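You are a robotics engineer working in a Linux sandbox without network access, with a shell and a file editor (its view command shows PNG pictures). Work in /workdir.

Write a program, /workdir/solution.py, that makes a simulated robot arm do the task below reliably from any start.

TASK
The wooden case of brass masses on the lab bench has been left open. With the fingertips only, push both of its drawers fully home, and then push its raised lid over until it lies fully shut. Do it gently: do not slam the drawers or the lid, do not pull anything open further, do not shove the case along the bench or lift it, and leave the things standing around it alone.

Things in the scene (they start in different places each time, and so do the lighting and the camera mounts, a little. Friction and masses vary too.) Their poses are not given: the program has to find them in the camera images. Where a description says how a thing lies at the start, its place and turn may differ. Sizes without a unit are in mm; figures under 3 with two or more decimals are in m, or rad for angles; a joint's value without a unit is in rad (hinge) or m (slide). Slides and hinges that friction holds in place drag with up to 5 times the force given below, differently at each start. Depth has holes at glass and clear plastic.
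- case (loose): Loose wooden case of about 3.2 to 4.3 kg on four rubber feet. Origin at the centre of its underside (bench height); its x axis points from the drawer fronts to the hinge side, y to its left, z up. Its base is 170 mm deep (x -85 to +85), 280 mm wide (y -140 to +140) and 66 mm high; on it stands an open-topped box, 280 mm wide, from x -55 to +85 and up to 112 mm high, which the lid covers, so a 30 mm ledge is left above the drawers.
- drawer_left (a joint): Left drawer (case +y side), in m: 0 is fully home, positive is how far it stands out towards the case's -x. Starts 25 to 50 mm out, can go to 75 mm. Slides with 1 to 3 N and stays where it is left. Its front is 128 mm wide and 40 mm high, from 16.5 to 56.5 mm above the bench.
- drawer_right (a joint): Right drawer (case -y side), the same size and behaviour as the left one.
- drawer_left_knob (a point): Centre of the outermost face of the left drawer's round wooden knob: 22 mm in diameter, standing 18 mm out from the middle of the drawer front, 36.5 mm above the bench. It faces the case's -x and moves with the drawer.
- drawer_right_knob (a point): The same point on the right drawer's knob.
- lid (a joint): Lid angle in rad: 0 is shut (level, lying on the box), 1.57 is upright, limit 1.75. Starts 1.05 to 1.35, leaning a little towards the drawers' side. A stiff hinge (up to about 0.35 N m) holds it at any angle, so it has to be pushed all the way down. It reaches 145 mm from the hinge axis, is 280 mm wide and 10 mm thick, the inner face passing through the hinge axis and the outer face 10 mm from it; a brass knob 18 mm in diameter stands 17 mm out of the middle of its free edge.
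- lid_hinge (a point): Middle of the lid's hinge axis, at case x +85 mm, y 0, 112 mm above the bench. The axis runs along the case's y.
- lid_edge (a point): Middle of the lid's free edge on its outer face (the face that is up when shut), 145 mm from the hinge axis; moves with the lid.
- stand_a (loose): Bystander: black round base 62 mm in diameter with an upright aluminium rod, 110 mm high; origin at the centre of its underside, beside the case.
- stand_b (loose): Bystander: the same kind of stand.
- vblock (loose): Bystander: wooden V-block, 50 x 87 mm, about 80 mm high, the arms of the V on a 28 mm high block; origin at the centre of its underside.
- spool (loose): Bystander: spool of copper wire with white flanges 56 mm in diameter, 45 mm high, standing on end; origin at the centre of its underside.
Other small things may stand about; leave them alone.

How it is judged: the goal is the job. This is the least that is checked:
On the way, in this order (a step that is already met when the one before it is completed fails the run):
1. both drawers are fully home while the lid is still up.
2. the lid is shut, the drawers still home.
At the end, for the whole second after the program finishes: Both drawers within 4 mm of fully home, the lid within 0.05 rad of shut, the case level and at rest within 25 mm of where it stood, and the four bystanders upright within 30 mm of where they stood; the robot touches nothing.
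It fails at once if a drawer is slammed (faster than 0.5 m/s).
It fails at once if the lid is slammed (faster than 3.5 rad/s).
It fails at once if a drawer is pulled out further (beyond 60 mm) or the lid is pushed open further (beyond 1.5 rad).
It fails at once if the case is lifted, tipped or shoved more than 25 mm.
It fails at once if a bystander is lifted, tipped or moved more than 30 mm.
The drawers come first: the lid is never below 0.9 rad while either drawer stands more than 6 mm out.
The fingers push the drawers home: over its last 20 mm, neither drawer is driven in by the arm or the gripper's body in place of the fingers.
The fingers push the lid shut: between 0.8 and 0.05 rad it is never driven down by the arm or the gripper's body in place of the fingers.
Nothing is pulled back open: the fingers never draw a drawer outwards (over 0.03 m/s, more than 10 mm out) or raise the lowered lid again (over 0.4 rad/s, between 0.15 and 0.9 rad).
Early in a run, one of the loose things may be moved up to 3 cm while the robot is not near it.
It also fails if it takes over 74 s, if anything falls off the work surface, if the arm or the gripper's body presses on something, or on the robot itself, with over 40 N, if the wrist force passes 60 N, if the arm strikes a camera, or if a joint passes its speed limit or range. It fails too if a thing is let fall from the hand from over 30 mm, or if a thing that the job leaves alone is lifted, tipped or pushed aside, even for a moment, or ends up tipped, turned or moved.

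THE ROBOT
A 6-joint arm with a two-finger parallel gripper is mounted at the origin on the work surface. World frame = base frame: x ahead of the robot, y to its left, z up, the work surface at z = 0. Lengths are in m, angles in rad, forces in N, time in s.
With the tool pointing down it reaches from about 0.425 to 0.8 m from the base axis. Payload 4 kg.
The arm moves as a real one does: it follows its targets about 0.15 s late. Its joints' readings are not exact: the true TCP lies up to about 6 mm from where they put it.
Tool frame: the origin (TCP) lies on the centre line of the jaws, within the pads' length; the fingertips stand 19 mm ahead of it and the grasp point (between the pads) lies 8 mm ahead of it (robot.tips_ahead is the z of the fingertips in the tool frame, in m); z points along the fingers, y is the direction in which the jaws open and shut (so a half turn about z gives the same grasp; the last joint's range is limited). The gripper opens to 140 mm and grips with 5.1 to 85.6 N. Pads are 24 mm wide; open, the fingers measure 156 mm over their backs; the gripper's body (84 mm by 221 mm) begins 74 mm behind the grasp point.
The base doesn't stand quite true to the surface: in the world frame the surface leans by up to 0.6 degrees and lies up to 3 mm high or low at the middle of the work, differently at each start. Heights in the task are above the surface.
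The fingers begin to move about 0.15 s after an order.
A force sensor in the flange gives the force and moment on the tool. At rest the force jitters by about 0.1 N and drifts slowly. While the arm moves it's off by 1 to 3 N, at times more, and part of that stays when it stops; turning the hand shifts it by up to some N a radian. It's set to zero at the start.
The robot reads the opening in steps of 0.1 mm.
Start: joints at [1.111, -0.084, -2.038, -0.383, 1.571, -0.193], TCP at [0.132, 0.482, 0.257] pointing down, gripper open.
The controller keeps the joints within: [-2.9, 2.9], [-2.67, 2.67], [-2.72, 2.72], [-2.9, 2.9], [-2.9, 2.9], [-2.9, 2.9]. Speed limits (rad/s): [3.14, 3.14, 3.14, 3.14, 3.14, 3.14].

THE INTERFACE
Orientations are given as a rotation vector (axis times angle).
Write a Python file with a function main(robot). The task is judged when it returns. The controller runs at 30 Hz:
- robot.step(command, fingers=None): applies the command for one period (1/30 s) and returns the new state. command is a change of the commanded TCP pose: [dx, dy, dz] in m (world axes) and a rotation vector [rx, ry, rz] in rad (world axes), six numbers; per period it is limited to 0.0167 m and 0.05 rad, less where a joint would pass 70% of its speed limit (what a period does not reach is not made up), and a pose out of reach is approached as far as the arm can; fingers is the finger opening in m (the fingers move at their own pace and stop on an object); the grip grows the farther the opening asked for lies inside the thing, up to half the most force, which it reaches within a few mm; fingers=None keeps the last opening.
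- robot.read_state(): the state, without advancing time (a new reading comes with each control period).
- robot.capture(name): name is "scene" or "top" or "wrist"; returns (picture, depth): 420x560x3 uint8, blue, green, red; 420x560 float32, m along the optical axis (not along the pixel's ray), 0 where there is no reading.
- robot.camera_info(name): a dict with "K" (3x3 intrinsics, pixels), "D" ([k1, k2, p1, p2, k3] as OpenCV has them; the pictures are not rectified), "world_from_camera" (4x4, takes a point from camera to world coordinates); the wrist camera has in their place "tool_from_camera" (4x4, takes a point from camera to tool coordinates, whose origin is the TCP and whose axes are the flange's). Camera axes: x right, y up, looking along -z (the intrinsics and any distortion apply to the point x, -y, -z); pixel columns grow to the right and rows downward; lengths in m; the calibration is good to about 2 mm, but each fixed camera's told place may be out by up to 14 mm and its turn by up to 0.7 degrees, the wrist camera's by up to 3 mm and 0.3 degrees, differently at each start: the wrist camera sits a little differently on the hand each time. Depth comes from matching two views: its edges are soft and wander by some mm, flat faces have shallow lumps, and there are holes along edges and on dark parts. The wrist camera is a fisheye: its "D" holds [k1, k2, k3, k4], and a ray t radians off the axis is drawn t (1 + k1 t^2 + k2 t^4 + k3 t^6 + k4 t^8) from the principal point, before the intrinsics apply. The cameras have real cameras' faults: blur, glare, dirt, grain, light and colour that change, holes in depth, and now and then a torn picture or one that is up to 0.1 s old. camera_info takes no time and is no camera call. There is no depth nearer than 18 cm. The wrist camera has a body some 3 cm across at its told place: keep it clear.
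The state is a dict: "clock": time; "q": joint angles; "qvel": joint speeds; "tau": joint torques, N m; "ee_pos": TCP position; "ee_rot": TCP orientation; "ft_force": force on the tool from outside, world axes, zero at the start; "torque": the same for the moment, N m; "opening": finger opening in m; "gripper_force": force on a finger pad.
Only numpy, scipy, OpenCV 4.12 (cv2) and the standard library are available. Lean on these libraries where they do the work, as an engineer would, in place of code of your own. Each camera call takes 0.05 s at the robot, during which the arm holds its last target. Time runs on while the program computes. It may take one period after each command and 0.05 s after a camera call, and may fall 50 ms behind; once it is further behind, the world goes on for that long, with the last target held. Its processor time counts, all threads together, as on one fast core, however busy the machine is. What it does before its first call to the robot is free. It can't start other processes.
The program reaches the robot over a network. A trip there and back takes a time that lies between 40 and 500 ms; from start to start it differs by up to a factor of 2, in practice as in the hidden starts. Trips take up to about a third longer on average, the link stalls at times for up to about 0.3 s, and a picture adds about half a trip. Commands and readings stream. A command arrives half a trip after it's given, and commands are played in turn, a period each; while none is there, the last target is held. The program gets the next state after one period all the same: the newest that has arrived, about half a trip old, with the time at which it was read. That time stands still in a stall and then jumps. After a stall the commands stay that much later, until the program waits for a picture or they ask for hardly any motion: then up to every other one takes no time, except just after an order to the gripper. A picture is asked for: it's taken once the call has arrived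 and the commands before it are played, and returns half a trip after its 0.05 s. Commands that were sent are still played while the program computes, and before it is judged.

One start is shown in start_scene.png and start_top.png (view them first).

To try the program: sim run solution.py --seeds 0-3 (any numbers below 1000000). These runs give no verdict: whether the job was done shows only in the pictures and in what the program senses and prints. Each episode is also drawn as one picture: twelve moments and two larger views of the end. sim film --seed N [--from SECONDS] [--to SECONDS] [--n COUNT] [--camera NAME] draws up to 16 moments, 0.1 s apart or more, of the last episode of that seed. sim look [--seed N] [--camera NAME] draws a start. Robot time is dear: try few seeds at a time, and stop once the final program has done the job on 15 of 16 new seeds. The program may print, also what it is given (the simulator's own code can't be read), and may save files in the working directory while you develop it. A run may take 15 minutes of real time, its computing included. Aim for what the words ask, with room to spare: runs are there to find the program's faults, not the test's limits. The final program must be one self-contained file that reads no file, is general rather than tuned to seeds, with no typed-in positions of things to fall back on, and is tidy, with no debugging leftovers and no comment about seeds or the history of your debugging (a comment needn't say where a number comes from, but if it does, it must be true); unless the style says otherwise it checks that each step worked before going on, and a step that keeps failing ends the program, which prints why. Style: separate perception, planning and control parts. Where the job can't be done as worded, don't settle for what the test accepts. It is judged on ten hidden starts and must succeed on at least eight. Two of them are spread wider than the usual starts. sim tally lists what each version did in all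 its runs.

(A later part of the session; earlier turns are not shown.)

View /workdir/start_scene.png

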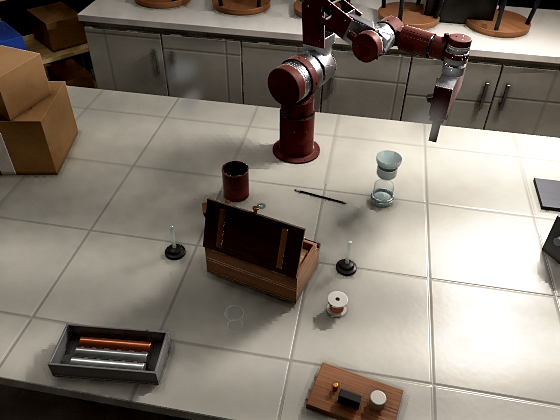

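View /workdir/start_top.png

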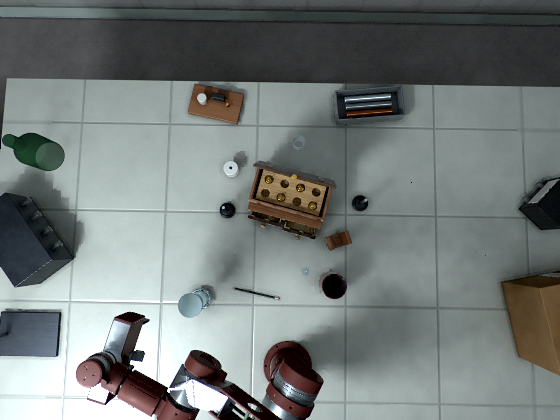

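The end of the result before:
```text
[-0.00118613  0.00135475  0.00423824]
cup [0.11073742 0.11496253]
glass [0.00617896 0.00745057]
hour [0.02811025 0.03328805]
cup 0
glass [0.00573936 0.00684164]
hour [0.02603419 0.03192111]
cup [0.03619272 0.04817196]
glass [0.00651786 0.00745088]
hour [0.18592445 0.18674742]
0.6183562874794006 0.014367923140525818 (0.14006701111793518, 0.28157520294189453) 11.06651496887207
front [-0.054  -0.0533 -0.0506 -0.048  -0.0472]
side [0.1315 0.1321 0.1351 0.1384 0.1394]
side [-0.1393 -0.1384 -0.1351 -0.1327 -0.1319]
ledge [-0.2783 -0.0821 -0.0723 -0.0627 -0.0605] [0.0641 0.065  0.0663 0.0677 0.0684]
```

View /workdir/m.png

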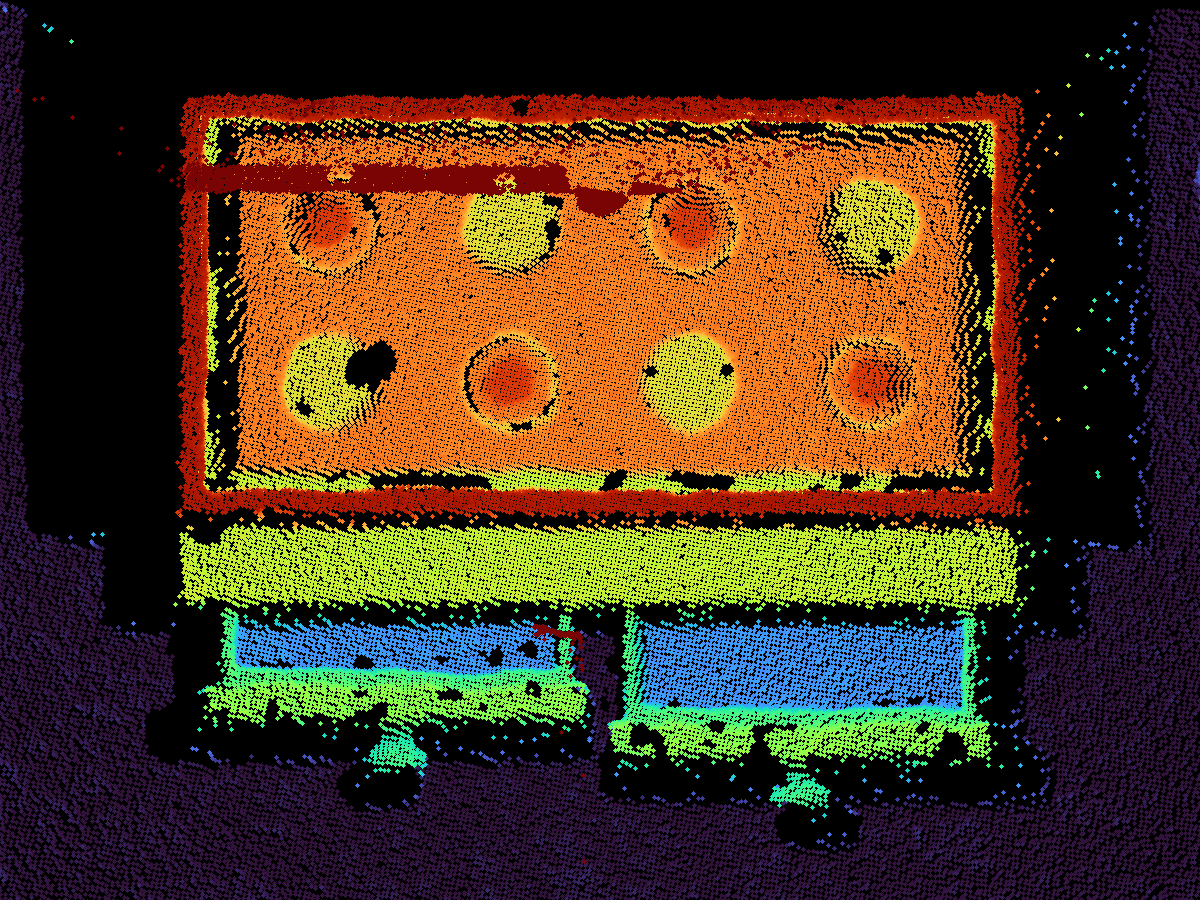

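```bash
cd /workdir; cat > solution.py <<'E'
"""Close the case of brass masses: push both drawers home, then push the lid shut.

Perception  finds the case in depth pictures and measures its drawers and lid.
Planning    turns those measurements into fingertip paths.
Control     streams the paths to the arm and watches the wrist force.
The job     runs the steps and checks each by touch and by sight.
"""
from collections import namedtuple
from dataclasses import dataclass

import cv2
import numpy as np
from scipy.optimize import least_squares
from scipy.spatial.transform import Rotation, Slerp

# The case, in its own frame (m, rad).
HALF_WIDTH = 0.140
BASE_FRONT, BASE_TOP = -0.085, 0.066
BOX_FRONT, BOX_TOP, WALL = -0.055, 0.112, 0.010
HINGE_X = 0.085
LID_LENGTH, LID_THICKNESS = 0.145, 0.010
DRAWER_Y = {"left": 0.067, "right": -0.067}
DRAWER_TOP = 0.0565
DRAWER_HOME_X = -0.097          # outer face of a shut drawer
KNOB_LENGTH, KNOB_Z = 0.018, 0.0365

# The robot.
PERIOD = 1 / 30
TIPS_AHEAD = 0.019
PAD_HALF_WIDTH = 0.012
SHOULDER_Z, UPPER_ARM, FOREARM = 0.3016, 0.3155, 0.3128
WRIST_SIDE, WRIST_LENGTH, HAND_LENGTH = 0.0957, 0.2271, 0.2415

ATTEMPTS = 3


class StepFailed(Exception):
    """A step of the job could not be done."""


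# ---------------------------------------------------------------- perception

@dataclass
class Case:
    """The case's pose. The bench is the plane z = bench . (x, y, 1)."""
    xy: np.ndarray
    yaw: float
    bench: np.ndarray

    def _frame(self):
        lean = Rotation.from_rotvec([self.bench[1], -self.bench[0], 0])
        origin = np.append(self.xy, self.bench @ [*self.xy, 1])
        return (lean * Rotation.from_euler("z", self.yaw)).as_matrix(), origin

    def to_world(self, points):
        axes, origin = self._frame()
        return np.asarray(points) @ axes.T + origin

    def to_local(self, points):
        axes, origin = self._frame()
        return (points - origin) @ axes


class Camera:
    """Turns a camera's depth pictures into world points."""

    def __init__(self, robot, name):
        self.robot, self.name = robot, name
        self.info = robot.camera_info(name)
        self.on_hand = "tool_from_camera" in self.info
        self.rays = None

    def _make_rays(self, shape):
        pixels = np.indices(shape, float)[::-1].reshape(2, -1).T.copy()
        undistort = cv2.fisheye.undistortPoints if self.on_hand else cv2.undistortPoints
        x, y = undistort(pixels[:, None], np.array(self.info["K"]), np.array(self.info["D"]))[:, 0].T
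        return np.column_stack([x, -y, -np.ones_like(x)])

    def cloud(self):
        """Take one picture; the arm must be at rest."""
        depth = self.robot.capture(self.name)[1]
        if self.rays is None:
            self.rays = self._make_rays(depth.shape)
        depth = depth.ravel()
        points = self.rays[depth > 0] * depth[depth > 0, None]
        mount = np.array(self.info["tool_from_camera" if self.on_hand else "world_from_camera"])
        points = points @ mount[:3, :3].T + mount[:3, 3]
        if self.on_hand:
            state = self.robot.read_state()
            points = points[np.linalg.norm(points, axis=1) > 0.06]     # not the fingers
            points = points @ Rotation.from_rotvec(state["ee_rot"]).as_matrix().T + state["ee_pos"]
        return points[(np.hypot(points[:, 0], points[:, 1]) < 1.05)
                      & (points[:, 2] > -0.06) & (points[:, 2] < 0.31)]


def within(values, low, high):
    return (values > low) & (values < high)


def heights(points, bench):
    return points[:, 2] - points[:, :2] @ bench[:2] - bench[2]


def fit_bench(points):
    low = points[np.abs(points[:, 2]) < 0.04][::5]
    if len(low) < 300:
        raise StepFailed("the bench is not in view")
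    counts, edges = np.histogram(low[:, 2], bins=10, range=(-0.04, 0.04))
    bench = np.array([0, 0, edges[counts.argmax()] + 0.004])
    for band in (0.015, 0.010, 0.006, 0.004, 0.004):
        flat = low[np.abs(heights(low, bench)) < band]
        bench = np.linalg.lstsq(np.c_[flat[:, :2], np.ones(len(flat))], flat[:, 2], rcond=None)[0]
    return bench


def search_case(points, centre, radius, yaws, cell):
    """Match the case's stepped outline against a height map around centre."""
    bench = fit_bench(points)
    half = int(0.2 / cell)
    size = 2 * (int(radius / cell) + half) + 1
    corner = np.asarray(centre) - cell * (size // 2)
    index = np.rint((points[:, :2] - corner) / cell).astype(int)
    z = heights(points, bench)
    keep = within(index, -1, size).all(axis=1)
    height = np.full((size, size), -1.0)
    np.maximum.at(height, tuple(index[keep].T), z[keep])
    layers = [np.where(height > -1, np.where(within(height, low, high), 1, -1), 0).astype(np.float32)
              for low, high in ((0.066, 0.30), (0.054, 0.078), (-0.03, 0.035))]

    u, v = (np.indices((2 * half + 1,) * 2) - half) * cell
    best_score, best = 0.35, None
    for yaw in yaws:
        x = np.cos(yaw) * u + np.sin(yaw) * v
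        y = np.abs(np.cos(yaw) * v - np.sin(yaw) * u)
        box = within(x, BOX_FRONT, HINGE_X) & (y < HALF_WIDTH)
        ledge = within(x, BASE_FRONT, BOX_FRONT) & (y < HALF_WIDTH)
        beside = within(x, BASE_FRONT, HINGE_X) & within(y, HALF_WIDTH, HALF_WIDTH + 0.025)
        score = sum(weight * cv2.matchTemplate(layer, np.float32(mask / mask.sum()), cv2.TM_CCORR)
                    for layer, mask, weight in zip(layers, (box, ledge, beside), (0.45, 0.35, 0.2)))
        if score.max() > best_score:
            peak = np.array(np.unravel_index(score.argmax(), score.shape))
            best_score, best = score.max(), Case(corner + (peak + half) * cell, yaw, bench)
    if best is None:
        raise StepFailed("nothing in view has the shape of the case")
    return best


def fit_rim(points, case):
    """Refine the pose on the top faces of the box's front and side walls."""
    rim = points[np.abs(heights(points, case.bench) - BOX_TOP) < 0.004]

    def misses(pose):
        x, y, _ = Case(pose[:2], pose[2], case.bench).to_local(rim).T
        return x - BOX_FRONT - WALL / 2, np.abs(y) - HALF_WIDTH + WALL / 2

    pose = np.append(case.xy, case.yaw)
    for band in (0.014, 0.009, 0.008):
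        dx, dy = misses(pose)
        front = (np.abs(dx) < band) & (dy < -0.015)
        sides = (np.abs(dy) < band) & within(dx, 0.015, 0.115)
        if front.sum() < 100 or sides.sum() < 30:
            raise StepFailed("too little of the case's rim is in view")

        def residuals(trial):
            dx, dy = misses(trial)
            return np.r_[dx[front], dy[sides]]

        pose = least_squares(residuals, pose, loss="soft_l1", f_scale=0.005).x
    return Case(pose[:2], pose[2], case.bench)


def find_case(points):
    """Search all the bench ahead of the robot."""
    return search_case(points, (0.62, 0.0), 0.36, np.radians(np.arange(-88, 89, 4)), 0.006)


def track_case(points, guess):
    """Find the open case precisely, within a few cm of a guess."""
    yaws = guess.yaw + np.radians(np.arange(-16, 17, 2))
    return fit_rim(points, search_case(points, guess.xy, 0.07, yaws, 0.004))


def drawer_opening(points, case, side):
    """How far a drawer stands out, from the upper edge of its front beside the knob."""
    x, y, z = case.to_local(points).T
    y = y - DRAWER_Y[side]
    top = (within(z, DRAWER_TOP - 0.006, DRAWER_TOP + 0.004) & within(np.abs(y), 0.014, 0.056)
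           & within(x, DRAWER_HOME_X - 0.08, BASE_FRONT + 0.005))
    x, strip = x[top], np.floor(y[top] / 0.007)
    edges = [np.sort(x[strip == s])[1] for s in np.unique(strip) if (strip == s).sum() > 3]
    if len(edges) < 4:
        raise StepFailed(f"the {side} drawer's front is not in view")
    return DRAWER_HOME_X - np.median(edges)


def lid_angle(points, case):
    """The angle at which a slab the size of the lid holds most points along all its length."""
    x, y, z = case.to_local(points).T
    ahead, up = HINGE_X - x, z - BOX_TOP
    radius = np.hypot(ahead, up)
    near = within(np.abs(y), 0.015, 0.12) & within(radius, 0.05, LID_LENGTH + 0.004) & (up > 0.004)
    if near.sum() < 150:
        raise StepFailed("the lid is not in view")
    radius, bearing = radius[near], np.arctan2(up[near], ahead[near])
    on_lid = np.abs(bearing - np.median(bearing)) < 0.15
    # The camera sees the outer face of a low lid; a raised one is seen edge on or from within.
    offset = np.interp(np.median(bearing), (1.10, 1.25), (LID_THICKNESS, 0))
    return np.median(bearing[on_lid] - np.arcsin(offset / radius[on_lid]))


# ------------------------------------------------------------------ planning

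Pose = namedtuple("Pose", "position rotation")     # of the TCP

TRAVEL_Z = 0.33         # fingertip height that clears the raised lid
HOVER_Z = 0.16          # fingertip height for a close look at the drawers
APPROACH_GAP = 0.014    # between fingers and knob on the way down
CREEP_MARGIN = 0.005    # the last stretch before a stop is covered by feel
LID_PUSH_Y = 0.028      # beside the lid's knob


def elbow_bend(pose):
    """The elbow's bend at a TCP pose: 0 is stretched out, pi is folded up."""
    along = pose.rotation.apply([0, 0, 1])
    wrist = pose.position - HAND_LENGTH * along
    heading = np.arctan2(wrist[1], wrist[0]) - np.arcsin(min(1, WRIST_SIDE / np.hypot(*wrist[:2])))
    across = np.array([-np.sin(heading), np.cos(heading), 0])
    link = np.cross(along, across)
    joint = wrist - WRIST_LENGTH * link / np.linalg.norm(link) - WRIST_SIDE * across
    span = np.linalg.norm(joint - [0, 0, SHOULDER_Z])
    return np.arccos(np.clip((span**2 - UPPER_ARM**2 - FOREARM**2) / (2 * UPPER_ARM * FOREARM), -1, 1))


def hand_pose(case, tip, tilt, edge=0.0):
    """The hand square to the case, with a point of its fingertips at tip (case frame).

    The point lies edge from the fingers' centre line towards the hinge side.
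    A positive tilt swings the fingers from straight down towards the hinge side.
    """
    rotation = Rotation.from_euler("ZYX", [case.yaw, -tilt, np.pi])
    return Pose(case.to_world(tip) - rotation.apply([edge, 0, TIPS_AHEAD]), rotation)


def reachable_path(case, tips, tilts, edge=0.0):
    """Poses through tips, at the first of the tilts that keeps the elbow off its limits."""
    for least, most in ((0.6, 2.53), (0.3, 2.68)):
        for tilt in tilts:
            path = [hand_pose(case, tip, tilt, edge) for tip in tips]
            if all(least < elbow_bend(pose) < most for pose in path):
                return path
    raise StepFailed("the case stands out of the arm's reach")


def plan_swing(start, goal):
    """Rise early and swing round the base."""
    (r0, a0), (r1, a1) = [(np.hypot(*p.position[:2]), np.arctan2(p.position[1], p.position[0]))
                          for p in (start, goal)]
    turn = Slerp([0, 1], Rotation.concatenate([start.rotation, goal.rotation]))
    path = []
    for s in np.linspace(0, 1, 31)[1:]:
        r, a = r0 + s * (r1 - r0), a0 + s * (a1 - a0)
        z = goal.position[2] + (start.position[2] - goal.position[2]) * (1 - s)**8
        path.append(Pose(np.array([r * np.cos(a), r * np.sin(a), z]), turn(s)))
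    return path


def plan_overview(case):
    """Where the wrist camera sees the whole case."""
    return reachable_path(case, [(-0.14, 0, 0.35)], (0.25, 0.15))[0]


def knob_x(opening):
    return DRAWER_HOME_X - KNOB_LENGTH - opening


def plan_drawer(case, side, opening):
    """Poses: above the knob, before the knob, and with the drawer nearly home."""
    x, y = knob_x(max(opening, 0)) - APPROACH_GAP, DRAWER_Y[side]
    z = KNOB_Z - 0.002
    tips = [(knob_x(0.05) - APPROACH_GAP, y, HOVER_Z), (x, y, z), (knob_x(CREEP_MARGIN), y, z)]
    return reachable_path(case, tips, np.linspace(-0.04, -0.16, 4), PAD_HALF_WIDTH)


def lid_point(angle, radius):
    """A point of the lid's outer face."""
    sin, cos = np.sin(angle), np.cos(angle)
    return np.array([HINGE_X - radius * cos + LID_THICKNESS * sin, LID_PUSH_Y,
                     BOX_TOP + radius * sin + LID_THICKNESS * cos])


def plan_lid(case, angle):
    """Poses: above the lid, behind its outer face, and the arc to nearly shut.

    While the lid is steep the fingers slide a little towards the hinge, so that
    their friction holds the case down rather than helping it to tip.
    """
    angles = np.linspace(max(angle, 0) + 0.2, CREEP_MARGIN / 0.12, 25)
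    arc = [lid_point(a, np.interp(a, (0.6, 1.35), (0.120, 0.131))) for a in angles]
    path = reachable_path(case, [(*arc[0][:2], TRAVEL_Z)] + arc, np.linspace(0, 0.3, 7), -PAD_HALF_WIDTH)
    return path[0], path[1], path[2:]


# ------------------------------------------------------------------- control

class Arm:
    """Streams smooth, force-guarded motions with the fingers shut."""

    ACCELERATION = 0.5      # m/s^2
    TURN_LENGTH = 0.3       # m of path that a radian of turn counts for
    CREEP_SPEED = 0.003     # m/s

    def __init__(self, robot):
        self.robot = robot
        self.state = robot.read_state()
        self.target = self.pose()

    def pose(self):
        return Pose(np.array(self.state["ee_pos"]), Rotation.from_rotvec(self.state["ee_rot"]))

    def force(self):
        return np.array(self.state["ft_force"])

    def _send(self, pose):
        turn = (pose.rotation * self.target.rotation.inv()).as_rotvec()
        self.state = self.robot.step(np.r_[pose.position - self.target.position, turn], 0.0)
        self.target = pose

    def settle(self):
        """Wait until fresh readings show the arm at rest."""
        began = moved = self.state["clock"]
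        for _ in range(75):
            self._send(self.target)
            now = self.state["clock"]
            if np.abs(self.state["qvel"]).max() > 0.012:
                moved = now
            if now - began > 0.3 and now - moved > 0.1:
                break

    def resync(self):
        """At rest in free air: take the arm's reading as the commanded pose."""
        self.target = self.pose()

    def follow(self, path, speed, max_force):
        """Follow a path; stop short and return False if the force changes by max_force."""
        path = [self.target, *path]
        positions = np.array([pose.position for pose in path])
        rotations = Rotation.concatenate([pose.rotation for pose in path])
        legs = np.hypot(np.linalg.norm(np.diff(positions, axis=0), axis=1),
                        self.TURN_LENGTH * (rotations[1:] * rotations[:-1].inv()).magnitude())
        marks = np.r_[0, np.cumsum(legs + 1e-9)]
        speed = min(speed, np.sqrt(marks[-1] * self.ACCELERATION))
        ramp = np.hanning(max(7, int(1.5 * speed / self.ACCELERATION / PERIOD)))[1:-1]
        profile = np.cumsum(np.convolve(np.ones(int(marks[-1] / speed / PERIOD) + 1), ramp))
        turn = Slerp(marks, rotations)
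        tare = self.force()
        for s in profile / profile[-1] * marks[-1]:
            self._send(Pose(np.array([np.interp(s, marks, axis) for axis in positions.T]), turn(s)))
            if np.linalg.norm(self.force() - tare) > max_force:
                self._yield()
                return False
        return True

    def _yield(self):
        """Take the target back to where the arm was when it felt the force."""
        start, felt = self.target, self.pose().position
        for position in np.linspace(start.position, felt, int(np.linalg.norm(felt - start.position) / 0.01) + 2)[1:]:
            self._send(Pose(position, start.rotation))

    def travel(self, path, speed=0.25):
        """Move through free air and come to rest."""
        if not self.follow(path, speed, 18):
            raise StepFailed("the hand met something on its way")
        self.settle()

    def back_off(self, offset):
        """Leave a contact."""
        self.follow([Pose(self.target.position + offset, self.target.rotation)], 0.06, np.inf)
        self.settle()

    def push_to_stop(self, path, speed, direction, overtravel):
        """Push along path, then creep on until the force rises; True if the stop was felt."""
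        tare = self.force()
        if not self.follow(path, speed, 24):
            return False
        loads = []
        step = self.CREEP_SPEED * PERIOD
        for _ in range(int((CREEP_MARGIN + overtravel) / step)):
            self._send(Pose(self.target.position + step * direction, self.target.rotation))
            loads.append((tare - self.force()) @ direction)
            drag = max(np.median(loads[:20]), 0)
            if np.median(loads[-3:]) > min(drag + 6, 22):
                return True
        return False


# ------------------------------------------------------------------- the job

class Job:
    def __init__(self, robot):
        self.arm = Arm(robot)
        self.top, self.wrist = Camera(robot, "top"), Camera(robot, "wrist")
        self.case = None
        self.openings = {}

    @staticmethod
    def look(camera, measure, pictures=2):
        """Apply measure to fresh points, taking new pictures while it fails."""
        for attempt in range(1, ATTEMPTS + 1):
            try:
                return measure(np.vstack([camera.cloud() for _ in range(pictures)]))
            except StepFailed:
                if attempt == ATTEMPTS:
                    raise

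    def inspect(self, sides):
        """Update the open case's pose and the given drawers' openings."""
        def measure(points):
            self.case = track_case(points, self.case)
            for side in sides:
                self.openings[side] = drawer_opening(points, self.case, side)

        self.look(self.wrist, measure)

    def locate(self):
        self.case = self.look(self.top, find_case, pictures=1)
        self.arm.travel(plan_swing(self.arm.target, plan_overview(self.case)), 0.3)
        self.arm.resync()
        self.inspect(DRAWER_Y)

    def close_drawer(self, side):
        self.arm.travel([plan_drawer(self.case, side, self.openings[side])[0]])
        self.inspect([side])
        for _ in range(ATTEMPTS):
            above, before, nearly_home = plan_drawer(self.case, side, self.openings[side])
            inwards = np.array([np.cos(self.case.yaw), np.sin(self.case.yaw), 0])
            self.arm.travel([above, before], 0.12)
            felt = self.arm.push_to_stop([nearly_home], 0.03, inwards, 0.016)
            self.arm.back_off(-0.012 * inwards)
            self.arm.travel([above])
            self.inspect([side])
            print(f"{side} drawer: stop felt: {felt}, seen {1000 * self.openings[side]:.1f} mm out")
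            if felt and self.openings[side] < 0.003:
                return
        raise StepFailed(f"the {side} drawer does not go home")

    def view_lid(self):
        def measure(points):
            return lid_angle(points, Case(self.case.xy, self.case.yaw, fit_bench(points)))

        return self.look(self.wrist, measure)

    def close_lid(self):
        self.arm.travel([plan_overview(self.case)])
        self.inspect(DRAWER_Y)
        angle = self.view_lid()
        down = np.array([0, 0, -1.0])
        for _ in range(ATTEMPTS):
            above, behind, arc = plan_lid(self.case, angle)
            self.arm.travel([above])
            self.arm.travel([behind], 0.1)
            felt = self.arm.push_to_stop(arc, 0.045, down, 0.008)
            self.arm.back_off(-0.02 * down)
            self.arm.travel([plan_overview(self.case)])
            angle = self.view_lid()
            print(f"lid: stop felt: {felt}, seen at {angle:.3f} rad")
            if felt and angle < 0.03:
                return
        raise StepFailed("the lid does not shut")

    def run(self):
        self.locate()
        for side in DRAWER_Y:
            self.close_drawer(side)
        self.close_lid()


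def main(robot):
    try:
        Job(robot).run()
    except StepFailed as reason:
        print(f"Stopped: {reason}.")
    else:
        print("Done: both drawers are home and the lid is shut.")
E
cat > tail.py <<'E'

import pickle,time
_main=main
class Rec:
    def __init__(s,r): s.r=r; s.o={'info':{n:r.camera_info(n) for n in('top','wrist','scene')},'shots':[],'log':[],'ev':[]}
    def camera_info(s,n): return s.r.camera_info(n)
    def read_state(s): return s.r.read_state()
    def step(s,c,f=None):
        st=s.r.step(c,f); s.o['log'].append((np.array(c),st)); return st
    def capture(s,n):
        im,d=s.r.capture(n); s.o['shots'].append((n,im,d,s.r.read_state())); return im,d
def main(robot):
    r=Rec(robot); np.set_printoptions(precision=4,suppress=True); J=[]
    lk=Job.look
    def look(self,*a,**k):
        J[:]=[self]; v=lk(*a,**k); c=v if isinstance(v,Case) else self.case
        print(' t %.1f'%robot.read_state()['clock'],*(('lid %.3f'%v,) if isinstance(v,float) else (c.xy,'yaw %.3f z %.4f'%(c.yaw,c.to_world([0,0,0])[2]),{k:round(float(x)*1e3,1) for k,x in self.openings.items()})))
        return v
    Job.look=look
    ps=Arm.push_to_stop
    def push(self,path,sp,d,*a,**k):
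        i=len(r.o['log']); t=self.force(); T=self.target.position; v=ps(self,path,sp,d,*a,**k); c=J[0].case
        r.o['ev'].append((i,len(r.o['log']),t,T,(c.xy,c.yaw,c.bench)))
        print('  stop tip',c.to_local(self.pose().position+self.pose().rotation.apply([.012*(1 if d[2]==0 else -1),0,.019])),'tilt %.2f'%np.arccos(-self.pose().rotation.as_matrix()[2,2])); return v
    Arm.push_to_stop=push
    try: _main(r)
    finally:
        L=r.o['log']
        for i,j,t,T,c in r.o['ev']:
            F=np.linalg.norm([s['ft_force']-t for _,s in L[i:j+20]],axis=1); print('  F med %.1f peak %.1f;'%(np.median(F),F.max()),end='')
        if L: q=np.array([s['q'] for _,s in L]); print(' elbow',q[:,2].min().round(2),q[:,2].max().round(2))
        n='data/r%d.pkl'%(int(r.o['shots'][0][2].sum()*10)%1000000); pickle.dump(r.o,open(n,'wb')); print(n)
E
cat solution.py tail.py > dev.py; sim run dev.py --seeds 1
```

```text
seed 1: ran (53.43 s, 0.97 s of it while the program computed)
  peaks (forces smoothed over 0.04 s; joint_speed as a share of its limit): {'wrist_N': 27.77, 'joint_speed': 0.37}
  printed:
     t 0.3 [0.59  0.024] yaw 0.209 z -0.0149 {}
     t 4.5 [0.601  0.0105] yaw 0.192 z 0.0037 {'left': 23.4, 'right': 36.2}
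     t 6.9 [0.601  0.0115] yaw 0.191 z 0.0037 {'left': 24.7, 'right': 36.2}
      stop tip [-0.1025  0.0664  0.0333] tilt 0.04
     t 19.6 [0.6011 0.0119] yaw 0.191 z 0.0039 {'left': -11.6, 'right': 36.2}
    left drawer: stop felt: True, seen -11.6 mm out
     t 21.8 [0.6011 0.0094] yaw 0.190 z 0.0039 {'left': -11.6, 'right': 37.3}
      stop tip [-0.1026 -0.0675  0.0339] tilt 0.04
     t 34.8 [0.6011 0.0097] yaw 0.190 z 0.0040 {'left': -11.6, 'right': -11.9}
    right drawer: stop felt: True, seen -11.9 mm out
     t 37.3 [0.6012 0.0106] yaw 0.192 z 0.0038 {'left': -12.2, 'right': -12.3}
     t 37.7 lid 1.359
      stop tip [-0.0343  0.0275  0.1214] tilt 0.00
     t 51.9 lid 0.003
    lid: stop felt: True, seen at 0.003 rad
    Done: both drawers are home and the lid is shut.
      F med 7.5 peak 26.4;  F med 4.0 peak 21.1;  F med 6.1 peak 28.2; elbow -2.5 -0.99
    data/r547469.pkl
seed 1 drawn, picture: /workdir/pics/film_2_1.png
1 run
```

View /workdir/pics/film_2_1.png

```bash
cd /workdir; cat > fp.py <<'E'
import pickle,sys,cv2,numpy as np
rows=[]
for f in sys.argv[1:]:
    o=pickle.load(open(f,'rb')); L=o['log']; r=[]
    for i,j,t,T,c in o['ev'][:3]:
        im=np.full((330,620,3),255,'u1'); S=L[i:j+25]; a=c[1]
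        F=np.array([s['ft_force']-t for _,s in S])@np.array([[np.cos(a),-np.sin(a),0],[np.sin(a),np.cos(a),0],[0,0,1]])
        if len(r)<2:F[:,0]*=-1
        x=np.linspace(5,615,len(F))
        for n in range(-5,35,5): cv2.line(im,(0,280-n*8),(620,280-n*8),(200,)*3 if n else (0,0,0))
        for k,col in enumerate(((0,0,255),(0,160,0),(255,0,0))): cv2.polylines(im,[np.c_[x,280-8*F[:,k]].astype('i4')],0,col)
        cv2.line(im,(int(x[j-i]),0),(int(x[j-i]),330),(0,0,0)); cv2.putText(im,f'{f} {len(F)/30:.1f}s',(5,15),0,.5,0); r.append(im)
        if len(sys.argv)==2:
            C=T+np.cumsum([u[:3] for u,_ in S],0); d=np.array([np.cos(a),np.sin(a),0]) if len(r)<3 else np.array([0,0,-1])
            for k in range(j-i-12,j-i+14): print('%.3f cmd %.2f pos %.2f'%(S[k][1]['clock'],(C[k]-C[j-i-1])@d*1e3,(S[k][1]['ee_pos']-C[j-i-1])@d*1e3),F[k].round(1))
            print()
    while len(r)<3:r.append(np.zeros((330,620,3),'u1'))
    rows.append(np.hstack(r))
cv2.imwrite('m.png',np.vstack(rows))
E
python3 fp.py data/r547469.pkl
```

View /workdir/m.png

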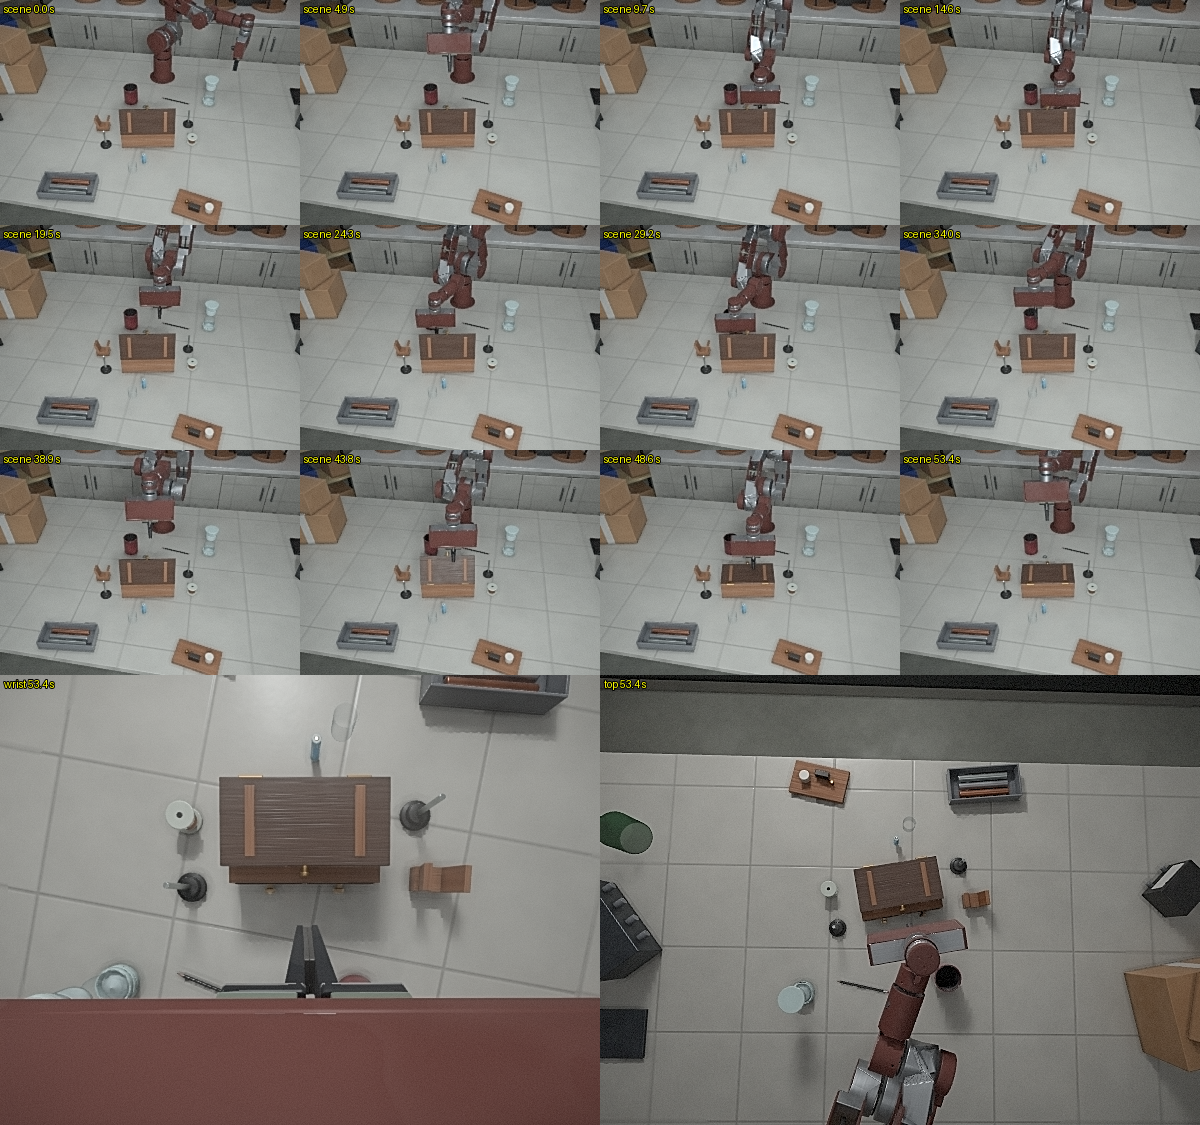

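```text
16.225 cmd -1.10 pos -2.85 [6.1 0.4 5.5]
16.267 cmd -1.00 pos -2.72 [6.  0.4 5.4]
16.292 cmd -0.90 pos -2.67 [5.7 0.3 5.5]
16.317 cmd -0.80 pos -2.57 [5.7 0.5 5.5]
16.350 cmd -0.70 pos -2.48 [6.4 0.3 5.8]
16.400 cmd -0.60 pos -2.45 [7.4 0.3 6.9]
16.417 cmd -0.50 pos -2.43 [7.9 0.6 7.4]
16.467 cmd -0.40 pos -2.40 [9.2 0.7 8.9]
16.500 cmd -0.30 pos -2.36 [10.   0.6  9.4]
16.533 cmd -0.20 pos -2.33 [10.8  1.  10.4]
16.567 cmd -0.10 pos -2.31 [12.   1.  11.3]
16.592 cmd 0.00 pos -2.29 [12.3  1.  11.8]
16.633 cmd -0.14 pos -2.26 [13.4  1.2 13. ]
16.650 cmd -0.71 pos -2.25 [14.   1.3 13.7]
16.667 cmd -1.86 pos -2.24 [14.6  1.3 14.2]
16.725 cmd -3.43 pos -2.22 [15.8  1.6 15.3]
16.767 cmd -5.14 pos -2.19 [16.8  1.5 16.4]
16.775 cmd -6.86 pos -2.19 [16.9  1.5 16.5]
16.808 cmd -8.57 pos -2.19 [18.1  2.  17.8]
16.858 cmd -10.14 pos -2.14 [18.7  2.  18.4]
16.883 cmd -11.29 pos -2.13 [18.6  1.8 18.3]
16.917 cmd -11.86 pos -2.18 [16.5  1.3 16.6]
16.967 cmd -12.00 pos -2.44 [ 4.8 -1.4  5.4]
17.000 cmd -12.00 pos -2.85 [-0.4 -1.1  0.3]
17.033 cmd -12.00 pos -3.78 [-1.1 -0.5  0.2]
17.067 cmd -12.00 pos -5.20 [-0.3  0.3 -0.3]

31.300 cmd -1.10 pos -2.23 [ 3.2  0.2 -2.5]
31.333 cmd -1.00 pos -2.14 [ 3.2  0.3 -2.8]
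31.350 cmd -0.90 pos -2.10 [ 3.4  0.4 -2.2]
31.408 cmd -0.80 pos -2.05 [ 4.3  0.3 -1.5]
31.433 cmd -0.70 pos -2.04 [ 4.9  0.6 -1. ]
31.483 cmd -0.60 pos -1.98 [ 5.9  1.2 -0.2]
31.508 cmd -0.50 pos -1.96 [6.6 1.1 0.2]
31.542 cmd -0.40 pos -1.92 [7.1 1.3 0.8]
31.583 cmd -0.30 pos -1.89 [8.2 1.6 1.7]
31.617 cmd -0.20 pos -1.87 [9.  2.  2.4]
31.633 cmd -0.10 pos -1.86 [9.3 2.1 3. ]
31.650 cmd 0.00 pos -1.85 [9.8 2.3 3.5]
31.708 cmd -0.14 pos -1.81 [11.1  2.7  4.5]
31.742 cmd -0.71 pos -1.77 [12.   2.8  5.6]
31.783 cmd -1.86 pos -1.77 [12.8  3.5  6.5]
31.800 cmd -3.43 pos -1.72 [13.4  3.6  6.9]
31.833 cmd -5.14 pos -1.72 [14.2  4.   7.9]
31.883 cmd -6.86 pos -1.71 [15.5  4.3  9. ]
31.917 cmd -8.57 pos -1.67 [16.1  4.8  9.9]
31.933 cmd -10.14 pos -1.68 [16.6  4.9 10.3]
31.967 cmd -11.29 pos -1.63 [17.2  5.3 11. ]
32.008 cmd -11.86 pos -1.64 [17.3  5.1 11. ]
32.042 cmd -12.00 pos -1.64 [16.8  4.9 11. ]
32.083 cmd -12.00 pos -1.74 [11.3  2.5  6.2]
32.117 cmd -12.00 pos -1.96 [ 4.3  0.  -0.3]
32.150 cmd -12.00 pos -2.29 [ 0.7 -0.6 -1.4]

48.033 cmd -1.10 pos -1.91 [-3.5 -2.2  4.6]
48.075 cmd -1.00 pos -1.76 [-3.4 -2.3  4.5]
48.108 cmd -0.90 pos -1.64 [-3.4 -2.3  4.3]
48.125 cmd -0.80 pos -1.61 [-3.6 -2.3  4.5]
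48.167 cmd -0.70 pos -1.47 [-3.2 -2.2  4.7]
48.200 cmd -0.60 pos -1.42 [-3.2 -2.3  4.6]
48.233 cmd -0.50 pos -1.37 [-5.1 -1.5  7. ]
48.267 cmd -0.40 pos -1.37 [-6.  -1.7  7.7]
48.308 cmd -0.30 pos -1.35 [-7.5 -1.1  8.9]
48.342 cmd -0.20 pos -1.36 [-8.5 -1.2 10.3]
48.367 cmd -0.10 pos -1.33 [-9.2 -0.7 10.9]
48.400 cmd 0.00 pos -1.34 [-10.1  -0.6  12.1]
48.442 cmd -0.15 pos -1.31 [-11.7  -0.4  13.5]
48.467 cmd -0.76 pos -1.32 [-12.4  -0.2  14.4]
48.500 cmd -1.97 pos -1.31 [-13.2   0.1  15.4]
48.533 cmd -3.64 pos -1.30 [-14.5   0.2  16.6]
48.575 cmd -5.45 pos -1.27 [-15.7   0.4  17.8]
48.600 cmd -7.27 pos -1.26 [-16.7   0.6  18.8]
48.642 cmd -9.09 pos -1.24 [-17.9   0.7  19.9]
48.675 cmd -10.91 pos -1.26 [-18.9   1.1  20.9]
48.708 cmd -12.73 pos -1.27 [-18.7   1.1  20.9]
48.742 cmd -14.55 pos -1.24 [-18.9   1.1  20.9]
48.775 cmd -16.36 pos -1.29 [-14.5  -0.   17.2]
48.800 cmd -18.03 pos -1.32 [-6.6 -2.2  9.4]
48.833 cmd -19.24 pos -1.41 [ 1.3 -0.5  1.3]
48.867 cmd -19.85 pos -1.54 [ 0.2  0.  -0.1]
```

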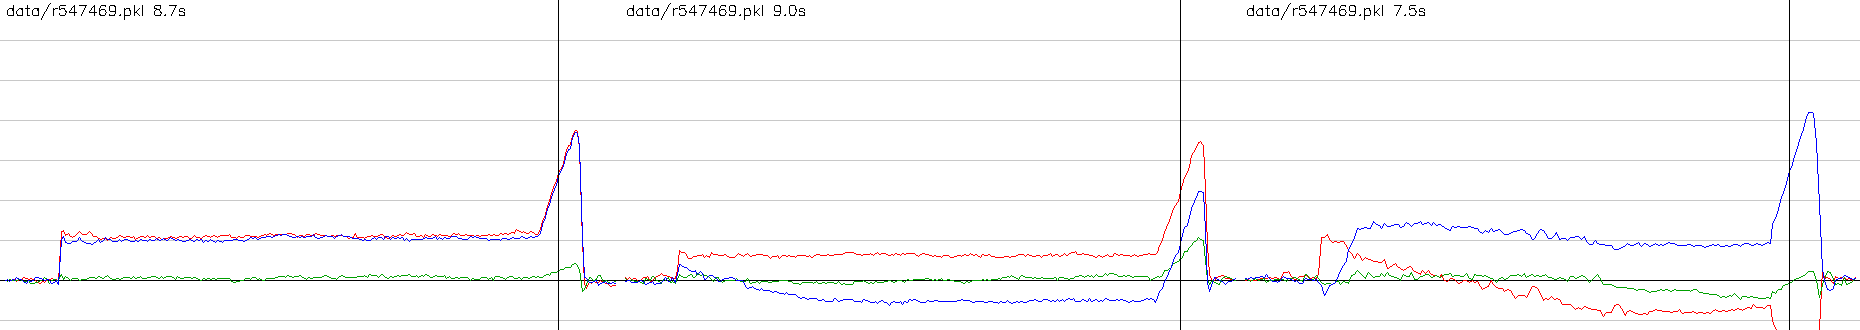

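```bash
cd /workdir; cat > ed.py <<'E'
s=open('solution.py').read()
def rep(a,b):
    global s
    assert s.count(a)==1,a
    s=s.replace(a,b)
def blk(a,z,b):
    global s
    i=s.index(a); j=s.index(z,i); s=s[:i]+b+s[j:]
rep("DRAWER_HOME_X = -0.097          # outer face of a shut drawer\n","")
rep("BASE_FRONT, BASE_TOP = -0.085, 0.066\n","BASE_FRONT, BASE_TOP = -0.085, 0.066    # a shut drawer lies flush with the base's front\n")
rep("PAD_HALF_WIDTH = 0.012\n","PAD_HALF_WIDTH = 0.012\nBODY_BEHIND_TIPS, BODY_HALF_DEPTH, BODY_HALF_WIDTH = 0.085, 0.042, 0.111\n")
blk("def drawer_opening","def lid_angle",'''def front_edge(x, y):
    """The least x of a patch of points, taken as the median over strips across y."""
    strip = np.floor(y / 0.007)
    edges = [np.sort(x[strip == s])[1] for s in np.unique(strip) if (strip == s).sum() > 3]
    if len(edges) < 4:
        raise StepFailed("the front of the case is not in view")
    return np.median(edges)


def drawer_opening(points, case, side):
    """How far a drawer's front, beside its knob, stands out from the ledge above it."""
    x, y, z = case.to_local(points).T
    y = y - DRAWER_Y[side]
    region = within(np.abs(y), 0.014, 0.056) & within(x, BASE_FRONT - 0.08, BOX_FRONT)
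    outline = region & within(z, DRAWER_TOP - 0.008, BASE_TOP + 0.004)
    ledge = outline & (z > BASE_TOP - 0.004) & (x > BASE_FRONT - 0.012)
    return front_edge(x[ledge], y[ledge]) - front_edge(x[outline], y[outline])


def surroundings(points, case, openings):
    """The points that belong neither to the bench nor to the case."""
    x, y, z = case.to_local(points).T
    front = BASE_FRONT - KNOB_LENGTH - np.where(y > 0, openings["left"], openings["right"])
    return points[(z > 0.015) & ((x < front - 0.01) | (np.abs(y) > HALF_WIDTH + 0.01))]


''')
rep('''"""The angle at which a slab the size of the lid holds most points along all its length."""''','''"""The lid's angle, from the bearing of its points about the hinge."""''')
rep("CREEP_MARGIN = 0.005 ","CREEP_MARGIN = 0.004 ")
blk("def knob_x","def lid_point",'''def plan_drawer(case, side, opening):
    """Poses: above the knob, before the knob, and with the drawer nearly home.

    Close to the robot's base the hand leans towards the case to spare the elbow,
    but never so far that its body nears the box or its camera the lid. The push
    runs slightly downhill, so that friction on the knob holds the case down.
    """
    def pose(out, z, most_lean):
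        tip = (BASE_FRONT - KNOB_LENGTH - out, DRAWER_Y[side], z)
        return reachable_path(case, [tip], -np.linspace(0.02, most_lean, 7), PAD_HALF_WIDTH)[0]

    return (pose(max(opening, 0.05) + APPROACH_GAP, HOVER_Z, 0.08),
            pose(max(opening, 0.025) + APPROACH_GAP, KNOB_Z + 0.001, 0.20),
            pose(CREEP_MARGIN, KNOB_Z - 0.001, 0.06))


def is_clear(path, obstacles):
    """Whether the fingers and the gripper's body miss the obstacle points at every pose."""
    for pose in path:
        x, y, z = pose.rotation.inv().apply(obstacles - pose.position).T
        fingers = (np.abs(x) < PAD_HALF_WIDTH + 0.002) & (np.abs(y) < 0.02) & (z < TIPS_AHEAD)
        body = ((np.abs(x) < BODY_HALF_DEPTH) & (np.abs(y) < BODY_HALF_WIDTH)
                & (z < TIPS_AHEAD - BODY_BEHIND_TIPS))
        if np.count_nonzero(fingers | body) > 60:
            return False
    return True


''')
rep("CREEP_SPEED = 0.003 ","CREEP_SPEED = 0.0015")
blk("        began = moved","    def resync",'''        still = 0
        for count in range(75):
            before = self.state["clock"]
            self._send(self.target)
            if self.state["clock"] > before:
                arrived = np.linalg.norm(self.pose().position - self.target.position) < 0.02
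                still = still + 1 if arrived and np.abs(self.state["qvel"]).max() < 0.012 else 0
            if still >= 5 and count >= 9:
                break

''')
rep("speed, 24)","speed, 30)")
rep("def push_to_stop(self, path, speed, direction, overtravel)","def push_to_stop(self, path, speed, direction)")
rep("(CREEP_MARGIN + overtravel)","(CREEP_MARGIN + self.OVERTRAVEL)")
rep("    # m/s\n","    # m/s\n    OVERTRAVEL = 0.007      # m past the expected stop before giving up\n")
rep("loads[:20]","loads[:30]"); rep("drag + 6","drag + 4")
rep("        self.openings = {}\n","        self.openings = {}\n        self.obstacles = None\n")
rep('''pose and the given drawers' openings."""''','''pose, the given drawers' openings and what stands around."""''')
rep('''self.case, side)

        self.look''','''self.case, side)
            self.obstacles = surroundings(points, self.case, self.openings)

        self.look''')
rep('''            inwards = np''','''            if not is_clear([before, nearly_home], self.obstacles):
                raise StepFailed(f"something stands in the way of the {side} drawer")
            inwards = np''')
rep("inwards, 0.016)","inwards)"); rep("down, 0.008)","down)")
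rep("if felt and self.openings[side] < 0.003:","if self.openings[side] < (0.0025 if felt else 0.001):")
rep("if felt and angle < 0.03:","if angle < (0.03 if felt else 0.01):")
rep('''        self.inspect(DRAWER_Y)
        angle =''','''        self.inspect(DRAWER_Y)
        self.check_drawers()
        angle =''')
rep('''    def view_lid''','''    def check_drawers(self):
        def measure(points):
            for side in DRAWER_Y:
                if drawer_opening(points, self.case, side) > 0.004:
                    raise StepFailed(f"the {side} drawer is no longer home")

        self.look(self.wrist, measure)

    def view_lid''')
rep("        self.close_lid()\n","        self.close_lid()\n        self.check_drawers()\n")
open('solution.py','w').write(s)
E
python3 ed.py; cat solution.py tail.py > dev.py; sim run dev.py --seeds 7-10
```

```text
seed 7: ran (48.83 s, 0.97 s of it while the program computed)
  peaks (forces smoothed over 0.04 s; joint_speed as a share of its limit): {'wrist_N': 15.82, 'joint_speed': 0.33}
  printed:
     t 0.2 [0.596 0.03 ] yaw -0.559 z 0.0001 {}
     t 4.7 [0.6005 0.0367] yaw -0.548 z 0.0066 {'left': 41.6, 'right': 27.2}
     t 7.1 [0.6015 0.0369] yaw -0.550 z 0.0061 {'left': 42.7, 'right': 27.2}
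      stop tip [-0.1028  0.067   0.0354] tilt 0.02
     t 17.1 [0.6016 0.0369] yaw -0.549 z 0.0062 {'left': 1.6, 'right': 27.2}
    left drawer: stop felt: True, seen 1.6 mm out
     t 19.2 [0.6007 0.0356] yaw -0.549 z 0.0066 {'left': 1.6, 'right': 28.3}
      stop tip [-0.1029 -0.0672  0.035 ] tilt 0.02
     t 28.9 [0.6007 0.0355] yaw -0.549 z 0.0067 {'left': 1.6, 'right': 1.6}
    right drawer: stop felt: True, seen 1.6 mm out
     t 31.3 [0.6006 0.0368] yaw -0.547 z 0.0067 {'left': 2.1, 'right': 1.1}
     t 31.7 [0.6006 0.0368] yaw -0.547 z 0.0067 {'left': 2.1, 'right': 1.1}
     t 32.1 lid 1.058
      stop tip [-0.0343  0.0277  0.1208] tilt 0.00
     t 47.0 lid -0.001
    lid: stop felt: True, seen at -0.001 rad
     t 47.4 [0.6006 0.0368] yaw -0.547 z 0.0067 {'left': 2.1, 'right': 1.1}
    Done: both drawers are home and the lid is shut.
      F med 7.0 peak 15.0;  F med 7.4 peak 16.7;  F med 4.4 peak 15.3; elbow -2.49 -1.15
    data/r582212.pkl
seed 8: ran (52.36 s, 0.92 s of it while the program computed)
  peaks (forces smoothed over 0.04 s; joint_speed as a share of its limit): {'wrist_N': 21.88, 'joint_speed': 0.36}
  printed:
     t 0.2 [0.56  0.126] yaw 0.209 z 0.0026 {}
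     t 4.3 [0.5614 0.1384] yaw 0.206 z 0.0053 {'left': 35.9, 'right': 34.3}
     t 6.8 [0.561  0.1398] yaw 0.202 z 0.0049 {'left': 36.3, 'right': 34.3}
      stop tip [-0.1026  0.0665  0.0347] tilt 0.02
     t 17.4 [0.5612 0.1399] yaw 0.202 z 0.0051 {'left': 1.8, 'right': 34.3}
    left drawer: stop felt: True, seen 1.8 mm out
     t 19.7 [0.5618 0.1378] yaw 0.202 z 0.0048 {'left': 1.8, 'right': 34.5}
      stop tip [-0.1026 -0.0678  0.0349] tilt 0.02
     t 30.3 [0.5618 0.1378] yaw 0.202 z 0.0049 {'left': 1.8, 'right': 1.8}
    right drawer: stop felt: True, seen 1.8 mm out
     t 32.8 [0.5614 0.1388] yaw 0.204 z 0.0054 {'left': 1.5, 'right': 1.2}
     t 33.1 [0.5614 0.1388] yaw 0.204 z 0.0054 {'left': 1.5, 'right': 1.2}
     t 33.5 lid 1.053
      stop tip [-0.0338  0.0275  0.1199] tilt 0.00
     t 50.5 lid -0.000
    lid: stop felt: True, seen at -0.000 rad
     t 50.9 [0.5614 0.1388] yaw 0.204 z 0.0054 {'left': 1.5, 'right': 1.2}
    Done: both drawers are home and the lid is shut.
      F med 9.3 peak 19.0;  F med 9.5 peak 20.1;  F med 10.8 peak 22.0; elbow -2.53 -1.27
    data/r566985.pkl
seed 9: ran (52.99 s, 0.93 s of it while the program computed)
  peaks (forces smoothed over 0.04 s; joint_speed as a share of its limit): {'wrist_N': 19.2, 'joint_speed': 0.45}
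  printed:
     t 0.2 [0.638 0.06 ] yaw 0.070 z -0.0028 {}
     t 4.5 [0.6297 0.0552] yaw 0.092 z 0.0064 {'left': 51.5, 'right': 51.2}
     t 6.9 [0.629  0.0564] yaw 0.093 z 0.0055 {'left': 51.6, 'right': 51.2}
      stop tip [-0.1039  0.0663  0.0344] tilt 0.02
     t 16.9 [0.6291 0.0565] yaw 0.093 z 0.0058 {'left': 1.9, 'right': 51.2}
    left drawer: stop felt: True, seen 1.9 mm out
     t 19.1 [0.6292 0.0536] yaw 0.093 z 0.0056 {'left': 1.9, 'right': 51.5}
      stop tip [-0.1041 -0.0675  0.035 ] tilt 0.02
     t 28.7 [0.6293 0.0536] yaw 0.094 z 0.0058 {'left': 1.9, 'right': 1.6}
    right drawer: stop felt: True, seen 1.6 mm out
     t 31.2 [0.6298 0.0552] yaw 0.095 z 0.0066 {'left': 1.8, 'right': 1.6}
     t 31.6 [0.6298 0.0552] yaw 0.095 z 0.0066 {'left': 1.8, 'right': 1.6}
     t 32.0 lid 1.331
      stop tip [-0.0337  0.0272  0.1183] tilt 0.00
     t 51.2 lid -0.003
    lid: stop felt: False, seen at -0.003 rad
     t 51.6 [0.6298 0.0552] yaw 0.095 z 0.0066 {'left': 1.8, 'right': 1.6}
    Done: both drawers are home and the lid is shut.
      F med 9.1 peak 19.6;  F med 3.2 peak 12.5;  F med 11.1 peak 12.4; elbow -2.41 -0.79
    data/r624776.pkl
seed 10: ran (50.67 s, 1.01 s of it while the program computed)
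  peaks (forces smoothed over 0.04 s; joint_speed as a share of its limit): {'wrist_N': 19.05, 'joint_speed': 0.39}
  printed:
     t 0.3 [ 0.572 -0.144] yaw -0.419 z -0.0021 {}
     t 5.3 [ 0.582  -0.1451] yaw -0.383 z 0.0036 {'left': 34.6, 'right': 51.3}
     t 7.9 [ 0.5812 -0.1446] yaw -0.382 z 0.0034 {'left': 34.9, 'right': 51.3}
      stop tip [-0.1022  0.0666  0.0352] tilt 0.02
     t 18.1 [ 0.5813 -0.1448] yaw -0.383 z 0.0036 {'left': 2.0, 'right': 51.3}
    left drawer: stop felt: True, seen 2.0 mm out
     t 20.2 [ 0.5804 -0.1464] yaw -0.383 z 0.0041 {'left': 2.0, 'right': 51.2}
      stop tip [-0.1023 -0.0676  0.0347] tilt 0.02
     t 31.5 [ 0.5805 -0.1464] yaw -0.383 z 0.0042 {'left': 2.0, 'right': 1.8}
    right drawer: stop felt: True, seen 1.8 mm out
     t 34.0 [ 0.582  -0.1451] yaw -0.383 z 0.0037 {'left': 1.9, 'right': 1.2}
     t 34.4 [ 0.582  -0.1451] yaw -0.383 z 0.0037 {'left': 1.9, 'right': 1.2}
     t 34.8 lid 1.234
      stop tip [-0.0345  0.0275  0.1227] tilt 0.00
     t 48.8 lid -0.000
    lid: stop felt: True, seen at -0.000 rad
     t 49.2 [ 0.582  -0.1451] yaw -0.383 z 0.0037 {'left': 1.9, 'right': 1.2}
    Done: both drawers are home and the lid is shut.
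      F med 4.1 peak 13.5;  F med 6.9 peak 19.5;  F med 3.4 peak 12.6; elbow -2.5 -1.05
    data/r613885.pkl
seed 7 drawn, picture: /workdir/pics/film_6_7.png
seed 8 drawn, picture: /workdir/pics/film_6_8.png
seed 9 drawn, picture: /workdir/pics/film_6_9.png
seed 10 drawn, picture: /workdir/pics/film_6_10.png
4 run
```

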